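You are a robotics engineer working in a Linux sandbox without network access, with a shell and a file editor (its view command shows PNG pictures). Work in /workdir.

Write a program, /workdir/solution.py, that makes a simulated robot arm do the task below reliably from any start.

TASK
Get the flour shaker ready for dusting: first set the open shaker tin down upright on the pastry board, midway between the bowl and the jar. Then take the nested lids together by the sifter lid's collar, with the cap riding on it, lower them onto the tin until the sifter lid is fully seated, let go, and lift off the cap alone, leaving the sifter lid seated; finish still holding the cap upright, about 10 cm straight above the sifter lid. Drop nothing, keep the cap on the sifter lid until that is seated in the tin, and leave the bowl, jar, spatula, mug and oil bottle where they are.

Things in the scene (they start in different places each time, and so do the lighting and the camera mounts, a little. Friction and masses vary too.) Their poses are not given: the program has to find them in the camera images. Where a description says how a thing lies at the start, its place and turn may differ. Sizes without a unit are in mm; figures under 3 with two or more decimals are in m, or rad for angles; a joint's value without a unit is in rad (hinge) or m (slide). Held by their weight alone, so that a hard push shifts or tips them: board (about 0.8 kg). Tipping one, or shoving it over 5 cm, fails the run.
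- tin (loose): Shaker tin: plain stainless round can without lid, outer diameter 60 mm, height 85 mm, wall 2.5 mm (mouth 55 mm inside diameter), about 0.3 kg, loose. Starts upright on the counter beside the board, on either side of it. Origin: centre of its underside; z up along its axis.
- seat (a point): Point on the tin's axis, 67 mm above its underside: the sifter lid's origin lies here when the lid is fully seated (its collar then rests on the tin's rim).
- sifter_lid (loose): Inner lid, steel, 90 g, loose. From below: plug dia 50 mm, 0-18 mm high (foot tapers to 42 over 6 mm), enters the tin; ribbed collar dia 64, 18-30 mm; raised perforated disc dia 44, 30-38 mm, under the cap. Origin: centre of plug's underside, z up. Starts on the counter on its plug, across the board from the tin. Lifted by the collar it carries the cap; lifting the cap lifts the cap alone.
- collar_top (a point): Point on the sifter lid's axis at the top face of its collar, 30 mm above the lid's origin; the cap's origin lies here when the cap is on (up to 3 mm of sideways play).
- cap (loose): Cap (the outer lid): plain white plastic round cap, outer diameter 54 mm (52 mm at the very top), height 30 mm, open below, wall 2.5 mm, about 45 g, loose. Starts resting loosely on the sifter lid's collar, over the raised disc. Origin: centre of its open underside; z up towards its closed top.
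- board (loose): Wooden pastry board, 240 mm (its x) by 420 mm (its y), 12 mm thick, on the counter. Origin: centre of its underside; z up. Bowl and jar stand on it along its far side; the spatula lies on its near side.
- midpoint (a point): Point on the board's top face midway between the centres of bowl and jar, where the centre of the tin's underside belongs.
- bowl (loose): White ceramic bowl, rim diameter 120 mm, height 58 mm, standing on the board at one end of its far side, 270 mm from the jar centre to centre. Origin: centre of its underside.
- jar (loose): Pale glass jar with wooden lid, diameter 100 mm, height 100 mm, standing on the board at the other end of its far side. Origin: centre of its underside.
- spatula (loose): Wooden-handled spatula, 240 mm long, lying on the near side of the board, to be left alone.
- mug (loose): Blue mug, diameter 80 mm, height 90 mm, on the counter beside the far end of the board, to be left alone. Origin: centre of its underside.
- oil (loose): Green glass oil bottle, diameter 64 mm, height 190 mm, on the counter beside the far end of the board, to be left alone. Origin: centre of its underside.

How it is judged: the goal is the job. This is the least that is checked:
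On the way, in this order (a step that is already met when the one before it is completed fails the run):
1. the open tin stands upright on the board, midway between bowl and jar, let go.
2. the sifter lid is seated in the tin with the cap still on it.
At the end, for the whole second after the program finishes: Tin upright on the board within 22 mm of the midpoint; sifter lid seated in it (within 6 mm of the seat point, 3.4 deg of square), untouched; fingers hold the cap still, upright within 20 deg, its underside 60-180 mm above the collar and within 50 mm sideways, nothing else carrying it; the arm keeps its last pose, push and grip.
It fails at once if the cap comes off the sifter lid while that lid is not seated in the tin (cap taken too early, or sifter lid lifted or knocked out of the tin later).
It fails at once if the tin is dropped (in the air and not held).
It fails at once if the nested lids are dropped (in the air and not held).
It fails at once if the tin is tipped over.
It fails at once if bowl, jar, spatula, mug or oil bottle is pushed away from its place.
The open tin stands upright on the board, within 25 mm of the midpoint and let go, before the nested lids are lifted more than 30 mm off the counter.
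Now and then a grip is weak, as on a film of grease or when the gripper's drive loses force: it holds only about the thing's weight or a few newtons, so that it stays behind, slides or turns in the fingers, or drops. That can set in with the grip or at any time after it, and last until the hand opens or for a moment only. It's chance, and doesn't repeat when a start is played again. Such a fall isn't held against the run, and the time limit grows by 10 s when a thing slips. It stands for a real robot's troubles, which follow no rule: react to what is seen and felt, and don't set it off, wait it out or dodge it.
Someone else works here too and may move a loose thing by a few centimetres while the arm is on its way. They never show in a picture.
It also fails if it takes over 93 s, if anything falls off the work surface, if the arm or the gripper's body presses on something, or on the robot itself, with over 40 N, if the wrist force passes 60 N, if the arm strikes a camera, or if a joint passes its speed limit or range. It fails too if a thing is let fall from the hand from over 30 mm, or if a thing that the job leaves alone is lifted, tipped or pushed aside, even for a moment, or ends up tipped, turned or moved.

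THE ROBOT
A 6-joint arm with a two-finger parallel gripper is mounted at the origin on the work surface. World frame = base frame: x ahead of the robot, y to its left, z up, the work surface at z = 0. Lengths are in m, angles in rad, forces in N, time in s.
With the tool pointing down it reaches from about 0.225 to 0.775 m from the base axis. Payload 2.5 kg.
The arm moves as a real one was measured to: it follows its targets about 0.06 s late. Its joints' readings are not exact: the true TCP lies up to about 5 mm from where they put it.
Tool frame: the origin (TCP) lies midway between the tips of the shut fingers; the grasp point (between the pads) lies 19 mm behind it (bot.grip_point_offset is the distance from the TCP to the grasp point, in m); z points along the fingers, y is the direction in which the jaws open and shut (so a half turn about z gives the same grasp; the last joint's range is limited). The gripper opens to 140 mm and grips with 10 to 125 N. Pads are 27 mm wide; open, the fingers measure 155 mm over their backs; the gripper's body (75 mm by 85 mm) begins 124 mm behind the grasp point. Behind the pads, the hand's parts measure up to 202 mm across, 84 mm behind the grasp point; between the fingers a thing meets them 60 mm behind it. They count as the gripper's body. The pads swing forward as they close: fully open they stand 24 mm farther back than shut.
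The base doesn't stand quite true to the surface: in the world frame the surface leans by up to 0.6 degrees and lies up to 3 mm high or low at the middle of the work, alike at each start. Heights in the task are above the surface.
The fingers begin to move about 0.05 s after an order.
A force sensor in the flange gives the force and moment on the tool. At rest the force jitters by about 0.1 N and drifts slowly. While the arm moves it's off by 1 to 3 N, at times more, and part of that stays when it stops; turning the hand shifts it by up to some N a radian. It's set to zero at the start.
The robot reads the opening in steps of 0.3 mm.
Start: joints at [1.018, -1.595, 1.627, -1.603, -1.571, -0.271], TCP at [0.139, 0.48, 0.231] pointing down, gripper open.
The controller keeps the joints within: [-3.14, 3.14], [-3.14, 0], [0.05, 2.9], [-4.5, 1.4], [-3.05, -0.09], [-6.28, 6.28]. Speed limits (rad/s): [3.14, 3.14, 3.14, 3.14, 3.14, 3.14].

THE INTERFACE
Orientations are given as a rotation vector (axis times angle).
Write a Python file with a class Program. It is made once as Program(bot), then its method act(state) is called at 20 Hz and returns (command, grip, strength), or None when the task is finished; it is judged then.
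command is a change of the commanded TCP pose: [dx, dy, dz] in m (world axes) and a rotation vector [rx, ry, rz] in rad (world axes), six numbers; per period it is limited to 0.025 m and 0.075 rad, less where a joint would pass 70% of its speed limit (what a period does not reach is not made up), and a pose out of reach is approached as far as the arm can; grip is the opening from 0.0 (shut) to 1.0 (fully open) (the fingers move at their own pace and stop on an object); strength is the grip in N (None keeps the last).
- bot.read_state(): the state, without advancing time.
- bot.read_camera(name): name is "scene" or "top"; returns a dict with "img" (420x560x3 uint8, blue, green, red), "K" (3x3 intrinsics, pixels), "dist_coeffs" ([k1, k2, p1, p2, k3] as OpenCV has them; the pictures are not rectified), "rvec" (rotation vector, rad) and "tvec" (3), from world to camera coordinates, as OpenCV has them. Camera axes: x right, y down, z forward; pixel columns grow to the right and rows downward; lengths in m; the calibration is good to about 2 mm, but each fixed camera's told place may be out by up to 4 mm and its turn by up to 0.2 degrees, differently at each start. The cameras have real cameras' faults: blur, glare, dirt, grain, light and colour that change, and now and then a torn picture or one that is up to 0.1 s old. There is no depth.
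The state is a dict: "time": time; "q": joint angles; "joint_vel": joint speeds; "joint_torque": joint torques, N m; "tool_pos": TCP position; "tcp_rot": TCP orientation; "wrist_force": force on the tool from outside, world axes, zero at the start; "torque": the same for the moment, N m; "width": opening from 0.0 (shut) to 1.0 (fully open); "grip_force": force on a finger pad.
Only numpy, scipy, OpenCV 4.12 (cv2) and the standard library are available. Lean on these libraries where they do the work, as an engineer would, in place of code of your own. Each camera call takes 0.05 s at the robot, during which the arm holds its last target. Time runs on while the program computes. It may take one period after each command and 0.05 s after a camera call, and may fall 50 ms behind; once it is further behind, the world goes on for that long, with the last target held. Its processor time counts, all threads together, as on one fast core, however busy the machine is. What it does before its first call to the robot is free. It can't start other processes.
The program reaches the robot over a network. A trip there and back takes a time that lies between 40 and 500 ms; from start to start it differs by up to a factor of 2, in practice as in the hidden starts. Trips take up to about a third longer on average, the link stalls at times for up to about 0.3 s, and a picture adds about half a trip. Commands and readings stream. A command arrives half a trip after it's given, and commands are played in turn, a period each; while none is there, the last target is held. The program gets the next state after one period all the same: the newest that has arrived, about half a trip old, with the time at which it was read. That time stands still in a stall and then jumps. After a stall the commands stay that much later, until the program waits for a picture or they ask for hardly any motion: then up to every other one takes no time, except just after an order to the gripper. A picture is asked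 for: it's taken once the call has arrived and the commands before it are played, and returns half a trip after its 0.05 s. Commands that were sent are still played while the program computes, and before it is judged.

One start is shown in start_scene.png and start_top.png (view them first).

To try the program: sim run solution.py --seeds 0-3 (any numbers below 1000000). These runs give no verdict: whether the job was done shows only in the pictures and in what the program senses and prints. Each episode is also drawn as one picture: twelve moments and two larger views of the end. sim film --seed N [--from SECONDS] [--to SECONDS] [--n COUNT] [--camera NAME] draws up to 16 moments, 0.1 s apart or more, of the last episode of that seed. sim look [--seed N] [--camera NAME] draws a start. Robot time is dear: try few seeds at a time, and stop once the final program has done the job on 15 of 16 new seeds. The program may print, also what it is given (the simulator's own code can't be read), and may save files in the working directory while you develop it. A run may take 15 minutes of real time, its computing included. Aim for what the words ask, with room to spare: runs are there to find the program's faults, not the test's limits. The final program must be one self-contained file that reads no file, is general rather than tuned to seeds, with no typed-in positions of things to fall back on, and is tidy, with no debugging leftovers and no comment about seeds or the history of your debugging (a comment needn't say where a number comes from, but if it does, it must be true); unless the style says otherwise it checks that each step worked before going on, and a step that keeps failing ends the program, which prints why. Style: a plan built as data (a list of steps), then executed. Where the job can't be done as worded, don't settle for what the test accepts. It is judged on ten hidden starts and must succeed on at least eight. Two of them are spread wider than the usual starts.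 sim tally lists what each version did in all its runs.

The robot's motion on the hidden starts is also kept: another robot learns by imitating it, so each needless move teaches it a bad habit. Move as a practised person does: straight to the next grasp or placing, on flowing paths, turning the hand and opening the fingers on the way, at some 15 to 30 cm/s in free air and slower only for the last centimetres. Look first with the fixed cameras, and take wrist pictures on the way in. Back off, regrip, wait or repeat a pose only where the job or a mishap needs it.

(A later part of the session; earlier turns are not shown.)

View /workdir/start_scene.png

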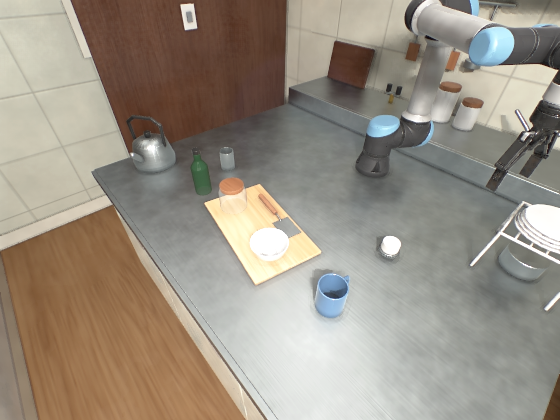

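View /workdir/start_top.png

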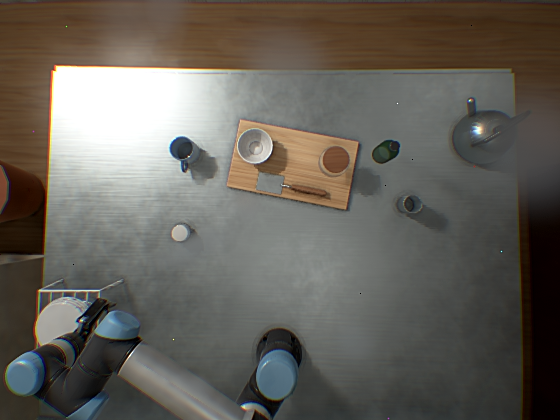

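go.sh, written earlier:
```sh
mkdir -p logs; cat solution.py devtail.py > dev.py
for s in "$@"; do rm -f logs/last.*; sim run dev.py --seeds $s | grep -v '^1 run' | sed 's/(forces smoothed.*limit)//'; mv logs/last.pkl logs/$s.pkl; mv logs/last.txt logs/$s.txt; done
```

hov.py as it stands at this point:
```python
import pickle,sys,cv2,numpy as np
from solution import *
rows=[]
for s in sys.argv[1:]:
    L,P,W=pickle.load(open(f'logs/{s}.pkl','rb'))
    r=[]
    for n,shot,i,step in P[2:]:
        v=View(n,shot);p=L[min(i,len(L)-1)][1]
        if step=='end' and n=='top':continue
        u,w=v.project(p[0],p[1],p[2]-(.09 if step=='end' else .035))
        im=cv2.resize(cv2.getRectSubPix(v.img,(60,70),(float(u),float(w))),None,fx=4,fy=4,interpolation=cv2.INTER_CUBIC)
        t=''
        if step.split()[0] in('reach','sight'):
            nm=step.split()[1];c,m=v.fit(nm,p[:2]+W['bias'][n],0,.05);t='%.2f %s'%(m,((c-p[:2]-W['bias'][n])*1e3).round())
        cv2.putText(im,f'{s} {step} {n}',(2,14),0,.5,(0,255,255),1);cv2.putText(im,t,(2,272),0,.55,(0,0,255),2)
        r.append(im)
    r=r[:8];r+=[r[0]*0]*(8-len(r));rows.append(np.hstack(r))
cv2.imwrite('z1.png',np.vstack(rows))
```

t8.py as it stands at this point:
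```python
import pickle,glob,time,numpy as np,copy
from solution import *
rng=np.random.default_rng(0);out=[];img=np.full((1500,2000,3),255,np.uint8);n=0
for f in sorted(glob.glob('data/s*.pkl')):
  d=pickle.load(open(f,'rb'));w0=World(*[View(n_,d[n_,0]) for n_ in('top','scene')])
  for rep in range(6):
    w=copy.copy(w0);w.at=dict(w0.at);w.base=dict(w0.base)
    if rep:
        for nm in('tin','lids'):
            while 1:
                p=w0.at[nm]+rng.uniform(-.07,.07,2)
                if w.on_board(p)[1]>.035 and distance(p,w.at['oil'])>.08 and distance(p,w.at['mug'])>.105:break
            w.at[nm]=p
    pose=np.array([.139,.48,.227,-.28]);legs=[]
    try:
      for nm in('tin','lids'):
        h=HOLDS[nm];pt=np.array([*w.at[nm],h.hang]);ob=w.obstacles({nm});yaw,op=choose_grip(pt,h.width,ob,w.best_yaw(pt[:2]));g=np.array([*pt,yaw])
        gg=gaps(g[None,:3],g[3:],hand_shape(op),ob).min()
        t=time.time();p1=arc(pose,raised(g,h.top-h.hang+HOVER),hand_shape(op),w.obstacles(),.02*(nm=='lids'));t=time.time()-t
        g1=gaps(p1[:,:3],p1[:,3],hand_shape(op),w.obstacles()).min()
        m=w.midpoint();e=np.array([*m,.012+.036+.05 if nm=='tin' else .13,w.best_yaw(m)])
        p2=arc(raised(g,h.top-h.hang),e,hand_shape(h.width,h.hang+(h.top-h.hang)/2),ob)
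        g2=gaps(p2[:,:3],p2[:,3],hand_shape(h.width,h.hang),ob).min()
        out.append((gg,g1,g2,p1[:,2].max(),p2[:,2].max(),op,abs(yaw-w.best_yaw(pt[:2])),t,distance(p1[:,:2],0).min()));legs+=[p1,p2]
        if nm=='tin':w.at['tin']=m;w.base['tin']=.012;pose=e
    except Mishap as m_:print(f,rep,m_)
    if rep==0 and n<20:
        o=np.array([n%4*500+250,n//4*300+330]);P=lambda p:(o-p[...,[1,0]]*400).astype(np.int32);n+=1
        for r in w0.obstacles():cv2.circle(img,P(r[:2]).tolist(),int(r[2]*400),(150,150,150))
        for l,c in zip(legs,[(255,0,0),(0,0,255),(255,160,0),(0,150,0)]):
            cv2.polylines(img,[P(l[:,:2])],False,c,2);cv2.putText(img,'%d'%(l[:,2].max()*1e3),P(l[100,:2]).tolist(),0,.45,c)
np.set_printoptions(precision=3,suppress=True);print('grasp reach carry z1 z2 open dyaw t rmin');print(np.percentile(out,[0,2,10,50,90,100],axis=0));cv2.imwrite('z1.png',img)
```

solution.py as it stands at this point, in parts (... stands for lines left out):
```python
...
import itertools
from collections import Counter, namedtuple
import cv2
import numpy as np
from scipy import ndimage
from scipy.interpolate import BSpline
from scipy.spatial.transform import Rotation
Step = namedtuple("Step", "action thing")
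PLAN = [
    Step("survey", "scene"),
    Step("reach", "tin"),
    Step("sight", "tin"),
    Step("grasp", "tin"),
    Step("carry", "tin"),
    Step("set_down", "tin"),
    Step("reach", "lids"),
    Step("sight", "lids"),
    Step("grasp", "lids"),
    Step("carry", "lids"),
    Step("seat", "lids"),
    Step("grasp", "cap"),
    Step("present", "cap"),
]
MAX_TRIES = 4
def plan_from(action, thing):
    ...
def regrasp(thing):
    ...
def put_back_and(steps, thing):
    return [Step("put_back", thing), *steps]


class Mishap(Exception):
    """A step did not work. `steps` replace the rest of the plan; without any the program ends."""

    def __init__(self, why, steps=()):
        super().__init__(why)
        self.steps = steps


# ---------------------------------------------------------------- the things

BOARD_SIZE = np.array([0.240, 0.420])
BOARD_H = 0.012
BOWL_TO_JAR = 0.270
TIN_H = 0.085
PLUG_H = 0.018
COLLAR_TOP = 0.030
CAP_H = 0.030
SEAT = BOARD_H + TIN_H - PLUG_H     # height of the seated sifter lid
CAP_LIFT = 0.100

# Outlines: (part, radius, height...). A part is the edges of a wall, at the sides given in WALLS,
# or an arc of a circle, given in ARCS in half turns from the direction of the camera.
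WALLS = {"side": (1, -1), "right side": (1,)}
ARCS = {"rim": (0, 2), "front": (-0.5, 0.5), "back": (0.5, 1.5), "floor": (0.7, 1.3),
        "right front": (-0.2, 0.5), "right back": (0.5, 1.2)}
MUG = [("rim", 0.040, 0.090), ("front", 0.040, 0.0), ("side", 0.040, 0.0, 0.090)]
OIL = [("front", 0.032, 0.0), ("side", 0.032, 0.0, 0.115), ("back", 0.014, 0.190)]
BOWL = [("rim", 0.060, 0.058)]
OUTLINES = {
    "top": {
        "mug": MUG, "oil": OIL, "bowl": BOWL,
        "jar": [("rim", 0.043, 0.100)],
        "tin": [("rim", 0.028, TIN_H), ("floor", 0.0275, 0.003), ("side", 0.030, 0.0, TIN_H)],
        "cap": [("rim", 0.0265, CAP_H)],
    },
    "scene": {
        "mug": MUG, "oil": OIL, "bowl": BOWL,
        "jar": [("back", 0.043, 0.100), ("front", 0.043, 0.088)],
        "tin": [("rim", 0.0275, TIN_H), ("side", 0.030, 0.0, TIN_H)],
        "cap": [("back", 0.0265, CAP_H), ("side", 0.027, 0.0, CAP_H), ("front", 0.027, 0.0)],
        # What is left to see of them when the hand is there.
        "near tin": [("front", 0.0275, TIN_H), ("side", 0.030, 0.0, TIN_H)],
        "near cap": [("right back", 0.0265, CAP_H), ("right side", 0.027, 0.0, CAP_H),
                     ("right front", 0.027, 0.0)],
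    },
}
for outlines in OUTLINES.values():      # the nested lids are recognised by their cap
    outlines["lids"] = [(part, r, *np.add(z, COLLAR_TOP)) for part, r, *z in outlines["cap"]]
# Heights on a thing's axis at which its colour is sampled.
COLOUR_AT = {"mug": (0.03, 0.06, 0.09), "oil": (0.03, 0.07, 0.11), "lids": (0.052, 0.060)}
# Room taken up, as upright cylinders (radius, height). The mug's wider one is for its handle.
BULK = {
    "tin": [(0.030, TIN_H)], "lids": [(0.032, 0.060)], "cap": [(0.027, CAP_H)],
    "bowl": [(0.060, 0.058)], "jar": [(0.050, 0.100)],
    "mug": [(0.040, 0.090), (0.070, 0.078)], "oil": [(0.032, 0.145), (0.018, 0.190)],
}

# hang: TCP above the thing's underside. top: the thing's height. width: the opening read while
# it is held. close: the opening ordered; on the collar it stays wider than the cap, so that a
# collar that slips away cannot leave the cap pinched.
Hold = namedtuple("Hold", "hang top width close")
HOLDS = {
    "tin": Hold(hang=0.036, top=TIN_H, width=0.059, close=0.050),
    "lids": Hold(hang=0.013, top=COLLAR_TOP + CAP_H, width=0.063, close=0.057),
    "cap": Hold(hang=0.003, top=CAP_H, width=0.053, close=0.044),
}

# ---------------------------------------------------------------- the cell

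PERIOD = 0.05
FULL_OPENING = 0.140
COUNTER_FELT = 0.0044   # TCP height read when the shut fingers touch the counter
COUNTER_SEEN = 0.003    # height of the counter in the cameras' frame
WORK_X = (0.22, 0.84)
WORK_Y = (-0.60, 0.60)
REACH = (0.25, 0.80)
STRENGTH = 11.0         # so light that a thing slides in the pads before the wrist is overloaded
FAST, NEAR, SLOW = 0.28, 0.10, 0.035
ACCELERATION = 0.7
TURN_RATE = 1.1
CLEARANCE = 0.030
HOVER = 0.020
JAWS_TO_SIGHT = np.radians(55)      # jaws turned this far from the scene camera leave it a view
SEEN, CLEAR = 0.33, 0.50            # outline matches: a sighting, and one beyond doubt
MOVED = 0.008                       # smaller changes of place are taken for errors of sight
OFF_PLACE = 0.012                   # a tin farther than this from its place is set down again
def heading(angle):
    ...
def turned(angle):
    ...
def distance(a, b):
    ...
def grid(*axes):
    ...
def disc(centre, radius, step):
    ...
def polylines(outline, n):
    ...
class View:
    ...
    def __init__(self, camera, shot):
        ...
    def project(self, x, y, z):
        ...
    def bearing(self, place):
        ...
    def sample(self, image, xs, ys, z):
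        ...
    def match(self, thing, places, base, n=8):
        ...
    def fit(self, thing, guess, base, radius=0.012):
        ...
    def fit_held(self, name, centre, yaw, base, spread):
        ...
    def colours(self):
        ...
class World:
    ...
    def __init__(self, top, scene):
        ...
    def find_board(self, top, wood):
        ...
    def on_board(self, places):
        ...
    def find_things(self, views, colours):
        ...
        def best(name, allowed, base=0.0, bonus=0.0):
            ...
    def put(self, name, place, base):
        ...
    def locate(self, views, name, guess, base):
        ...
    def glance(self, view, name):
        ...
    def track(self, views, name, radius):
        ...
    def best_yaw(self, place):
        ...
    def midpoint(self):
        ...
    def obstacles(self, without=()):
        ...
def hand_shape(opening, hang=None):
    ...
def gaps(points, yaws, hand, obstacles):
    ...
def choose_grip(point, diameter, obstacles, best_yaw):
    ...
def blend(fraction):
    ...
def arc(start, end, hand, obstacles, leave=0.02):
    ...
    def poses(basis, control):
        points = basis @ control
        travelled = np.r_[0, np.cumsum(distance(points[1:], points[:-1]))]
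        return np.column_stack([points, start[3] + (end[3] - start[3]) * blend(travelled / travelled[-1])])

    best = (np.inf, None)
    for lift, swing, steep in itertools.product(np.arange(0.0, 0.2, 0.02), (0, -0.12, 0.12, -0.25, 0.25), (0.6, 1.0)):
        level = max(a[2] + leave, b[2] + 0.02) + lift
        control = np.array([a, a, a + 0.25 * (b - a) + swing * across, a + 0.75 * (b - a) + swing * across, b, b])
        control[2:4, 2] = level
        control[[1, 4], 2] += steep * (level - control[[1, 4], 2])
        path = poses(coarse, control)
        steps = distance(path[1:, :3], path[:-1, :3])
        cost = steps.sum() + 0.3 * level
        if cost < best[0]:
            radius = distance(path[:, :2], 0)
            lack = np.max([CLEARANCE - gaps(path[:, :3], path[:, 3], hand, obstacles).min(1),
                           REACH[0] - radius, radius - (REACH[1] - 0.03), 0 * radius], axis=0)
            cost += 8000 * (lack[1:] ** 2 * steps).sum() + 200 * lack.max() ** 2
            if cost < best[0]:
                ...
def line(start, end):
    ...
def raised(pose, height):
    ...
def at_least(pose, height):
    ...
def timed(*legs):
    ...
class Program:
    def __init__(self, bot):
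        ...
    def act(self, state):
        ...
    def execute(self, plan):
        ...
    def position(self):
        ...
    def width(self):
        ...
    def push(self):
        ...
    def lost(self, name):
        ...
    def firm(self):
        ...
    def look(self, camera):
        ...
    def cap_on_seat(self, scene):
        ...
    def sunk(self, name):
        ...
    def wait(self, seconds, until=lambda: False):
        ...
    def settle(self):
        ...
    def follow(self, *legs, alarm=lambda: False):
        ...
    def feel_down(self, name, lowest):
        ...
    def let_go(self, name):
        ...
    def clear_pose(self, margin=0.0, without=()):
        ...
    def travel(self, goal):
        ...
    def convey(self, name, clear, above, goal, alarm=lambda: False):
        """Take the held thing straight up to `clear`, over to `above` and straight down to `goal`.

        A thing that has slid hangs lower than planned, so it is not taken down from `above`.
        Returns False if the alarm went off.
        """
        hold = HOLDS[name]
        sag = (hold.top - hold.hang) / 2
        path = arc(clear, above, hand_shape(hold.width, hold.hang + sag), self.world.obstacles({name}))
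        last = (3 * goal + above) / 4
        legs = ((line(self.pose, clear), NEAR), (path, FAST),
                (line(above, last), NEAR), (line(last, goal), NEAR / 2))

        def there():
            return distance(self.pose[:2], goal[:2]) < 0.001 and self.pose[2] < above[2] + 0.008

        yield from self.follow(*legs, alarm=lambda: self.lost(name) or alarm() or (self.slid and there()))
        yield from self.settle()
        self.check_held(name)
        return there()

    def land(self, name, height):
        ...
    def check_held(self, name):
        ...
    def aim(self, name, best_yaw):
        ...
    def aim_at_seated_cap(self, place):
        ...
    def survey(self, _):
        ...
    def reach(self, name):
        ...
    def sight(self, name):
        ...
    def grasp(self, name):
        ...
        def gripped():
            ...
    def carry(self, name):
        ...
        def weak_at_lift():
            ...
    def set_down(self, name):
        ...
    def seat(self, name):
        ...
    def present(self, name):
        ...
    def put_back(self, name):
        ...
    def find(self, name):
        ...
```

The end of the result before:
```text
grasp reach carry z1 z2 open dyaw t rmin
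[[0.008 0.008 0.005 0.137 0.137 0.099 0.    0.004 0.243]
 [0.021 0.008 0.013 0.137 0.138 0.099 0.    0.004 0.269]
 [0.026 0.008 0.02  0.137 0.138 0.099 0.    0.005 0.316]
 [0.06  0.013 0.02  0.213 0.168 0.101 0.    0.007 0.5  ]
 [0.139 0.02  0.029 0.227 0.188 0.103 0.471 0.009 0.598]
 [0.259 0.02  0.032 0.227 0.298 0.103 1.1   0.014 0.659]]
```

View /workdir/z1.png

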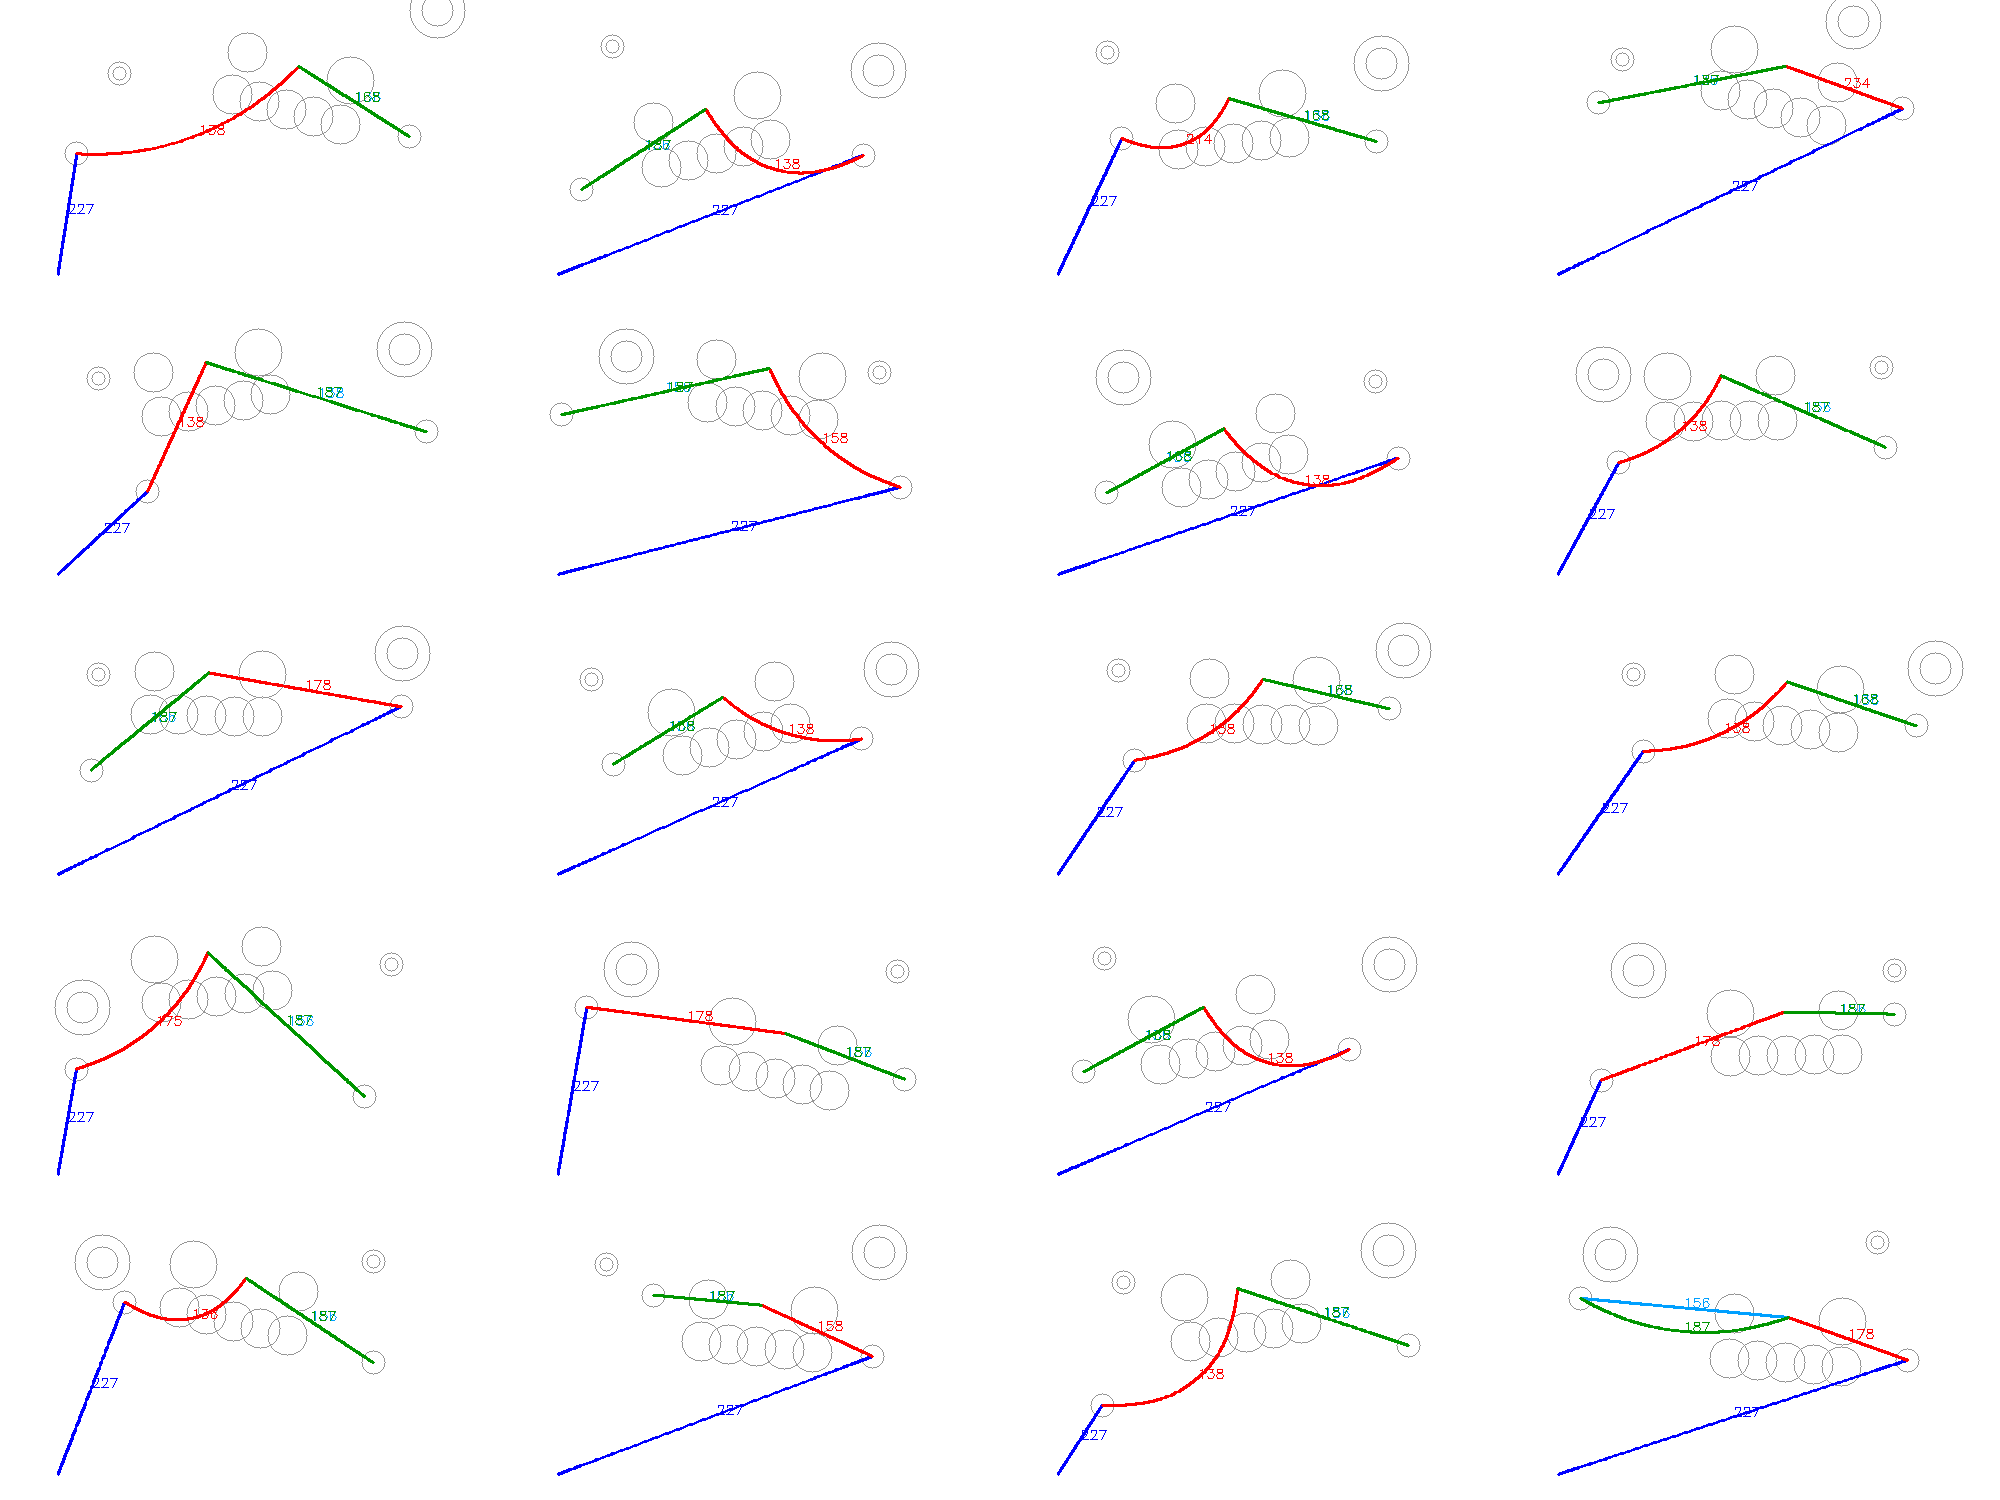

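```bash
cd /workdir; cat > ed.py <<'E'
class Ed:
    def __init__(s,f='solution.py'): s.f=f; s.s=open(f).read()
    def rep(s,a,b):
        assert s.s.count(a)==1,(s.s.count(a),a); s.s=s.s.replace(a,b)
    def span(s,a,b,new):
        assert s.s.count(a)==1,(s.s.count(a),a)
        i=s.s.index(a); j=s.s.index(b,i) if b else len(s.s); s.s=s.s[:i]+new+s.s[j:]
    def save(s): open(s.f,'w').write(s.s)
E
python3 - <<'E'
from ed import Ed
e=Ed()
e.span('''            radius = distance(path[:, :2], 0)
''','''            if cost < best[0]:
                best''','''            # Where an end lies close to a thing, the clearance wanted grows from what is there.
            gap = gaps(path[:, :3], path[:, 3], hand, obstacles)
            along = np.r_[0, np.cumsum(steps)][:, None]
            wanted = np.minimum(gap[0] + 0.3 * along, gap[-1] + 0.3 * (along[-1] - along))
            radius = distance(path[:, :2], 0)
            lack = np.max([(np.minimum(wanted, CLEARANCE) - gap).max(1),
                           REACH[0] - radius, radius - REACH[1], 0 * radius], axis=0)
            cost += 8000 * (lack[1:] ** 2 * steps).sum() + 200 * lack.max() ** 2
''')
e.rep('REACH = (0.25, 0.80)','REACH = (0.25, 0.78)')
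e.rep('''cannot leave the cap pinched.
Hold = namedtuple("Hold", "hang top width close")''','''cannot leave the cap pinched. sag: room left under it in case it slides.
Hold = namedtuple("Hold", "hang top width close sag")''')
e.rep('close=0.050)','close=0.050, sag=0.025)');e.rep('close=0.057)','close=0.057, sag=0.005)');e.rep('close=0.044)','close=0.044, sag=0.005)')
e.rep('''        sag = (hold.top - hold.hang) / 2
''','');e.rep('hold.hang + sag)','hold.hang + hold.sag)')
e.save()
E
sed -i 's/h.hang+(h.top-h.hang)\/2/h.hang+h.sag/' t8.py; python3 t8.py
cat > chk.py <<'E'
import pickle,sys,cv2,numpy as np
from solution import *
ims=[]
for s in sys.argv[1:]:
    L,P,W=pickle.load(open(f'logs/{s}.pkl','rb'))
    if not L: print(s,'no end');continue
    A=[View(*p[:2]) for p in P[:2]];B=[View(*p[:2]) for p in P[-2:]];w=World(*A);t=s+':'
    for n in('bowl','jar','mug','oil'):
        d=[]
        for a,b in zip(A,B):
            pa,ma=a.fit(n,w.at[n]+w.offset[n][a.camera],w.base[n]);pb,mb=b.fit(n,pa,w.base[n],.04);d.append((mb/ma,distance(pa,pb)))
        t+=' %s %.1f'%(n,1e3*(min([x[1] for x in d if x[0]>.7],default=np.nan)))
    v=B[1];m=w.midpoint()+w.bias['scene'];p,mt=v.fit('near tin',m,BOARD_H,.04);st=L[-1][0]
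    t+=' | tin off %.1f (%.2f) w %.1f g %.1f t %.1f'%(distance(p,m)*1e3,mt,st['width']*140,st['grip_force'],st['time']);print(t)
    u,x=v.project(m[0],m[1],.125)
    im=cv2.resize(cv2.getRectSubPix(v.img,(64,84),(float(u),float(x))),None,fx=4,fy=4,interpolation=cv2.INTER_CUBIC);cv2.putText(im,s,(2,18),0,.7,(0,255,255),2);ims.append(im)
ims+=[ims[0]*0]*(-len(ims)%8)
cv2.imwrite('z1.png',np.vstack([np.hstack(ims[i:i+8]) for i in range(0,len(ims),8)]))
E
bash go.sh 116 110 111 1 100 115; python3 chk.py 116 110 111 1 100 115
```

View /workdir/z1.png

```text
grasp reach carry z1 z2 open dyaw t rmin
[[0.008 0.007 0.005 0.117 0.138 0.099 0.    0.004 0.244]
 [0.021 0.007 0.012 0.117 0.138 0.099 0.    0.004 0.269]
 [0.026 0.008 0.02  0.117 0.138 0.099 0.    0.004 0.316]
 [0.06  0.013 0.02  0.227 0.149 0.101 0.    0.005 0.5  ]
 [0.139 0.02  0.029 0.227 0.178 0.103 0.471 0.007 0.6  ]
 [0.259 0.02  0.032 0.278 0.298 0.103 1.1   0.015 0.67 ]]
seed 116: ran (23.02 s, 0.07 s of it while the program computed)
  peaks : {'wrist_N': 13.78, 'joint_speed': 0.32}
  printed:
    letgo tin  z 11.8 F 2.2
    held lids [-0.  -2.3] sunk 0.0 m 0.83
    letgo lids slid z 81.9 F 11.3
    held cap [-1.5 -0. ] sunk 0.0 m 0.74
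    Done: the sifter lid is seated in the tin and the cap is held above it.
seed 116 drawn, picture: /workdir/pics/film_64_116.png
seed 110: ran (23.18 s, 0.08 s of it while the program computed)
  peaks : {'wrist_N': 14.4, 'joint_speed': 0.34}
  printed:
    letgo tin  z 12.0 F 1.2
    held lids [0.  6.2] sunk 0.0 m 0.71
    letgo lids  z 78.2 F 3.6
    held cap [-1.5  3.8] sunk 4.5 m 0.64
    Done: the sifter lid is seated in the tin and the cap is held above it.
seed 110 drawn, picture: /workdir/pics/film_65_110.png
seed 111: ran (24.31 s, 0.08 s of it while the program computed)
  peaks : {'wrist_N': 16.85, 'joint_speed': 0.45}
  printed:
    letgo tin  z 11.4 F 3.2
    held lids [0. 0.] sunk 0.0 m 0.87
    letgo lids  z 78.8 F 3.6
    held cap [-1.5  4.4] sunk 0.0 m 0.89
    Done: the sifter lid is seated in the tin and the cap is held above it.
seed 111 drawn, picture: /workdir/pics/film_66_111.png
seed 1: ran (24.55 s, 0.07 s of it while the program computed)
  peaks : {'wrist_N': 16.55, 'joint_speed': 0.34}
  printed:
    letgo tin  z 12.1 F 2.3
    held lids [0.  0.8] sunk 0.0 m 0.63
    letgo lids  z 78.0 F 6.3
    held cap [0.  2.5] sunk 3.0 m 0.61
    Done: the sifter lid is seated in the tin and the cap is held above it.
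seed 1 drawn, picture: /workdir/pics/film_67_1.png
seed 100: ran (27.77 s, 0.07 s of it while the program computed)
  peaks : {'wrist_N': 11.85, 'joint_speed': 0.45}
  printed:
    letgo tin  z 11.6 F 0.8
    held lids [0.  6.3] sunk 4.5 m 0.78
    letgo lids  z 78.6 F 3.2
    held cap [-1.5  1.9] sunk 3.0 m 0.75
    Done: the sifter lid is seated in the tin and the cap is held above it.
seed 100 drawn, picture: /workdir/pics/film_68_100.png
seed 115: ran (27.07 s, 0.08 s of it while the program computed)
  peaks : {'wrist_N': 18.41, 'joint_speed': 0.51}
  printed:
    letgo tin  z 11.5 F 3.0
    held lids [0.  0.8] sunk 0.0 m 0.89
    letgo lids  z 78.5 F 3.5
    held cap [-1.5  1.9] sunk 1.5 m 0.91
    Done: the sifter lid is seated in the tin and the cap is held above it.
seed 115 drawn, picture: /workdir/pics/film_69_115.png
116: bowl 0.6 jar 0.3 mug 0.6 oil 0.3 | tin off 3.8 (0.82) w 52.1 g 11.8 t 21.1
110: bowl 1.2 jar 1.2 mug 0.8 oil 0.3 | tin off 9.4 (0.67) w 53.4 g 11.5 t 21.3
111: bowl 1.2 jar 2.6 mug 0.3 oil 0.3 | tin off 19.0 (0.61) w 54.3 g 11.1 t 22.1
1: bowl 0.6 jar 1.0 mug 0.3 oil 0.3 | tin off 1.4 (0.74) w 53.2 g 11.1 t 22.6
100: bowl 0.3 jar 4.4 mug 1.2 oil 0.6 | tin off 6.3 (0.63) w 53.7 g 11.3 t 25.6
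115: bowl 1.5 jar 1.0 mug 0.3 oil 0.3 | tin off 5.7 (0.66) w 51.8 g 16.7 t 24.9
```

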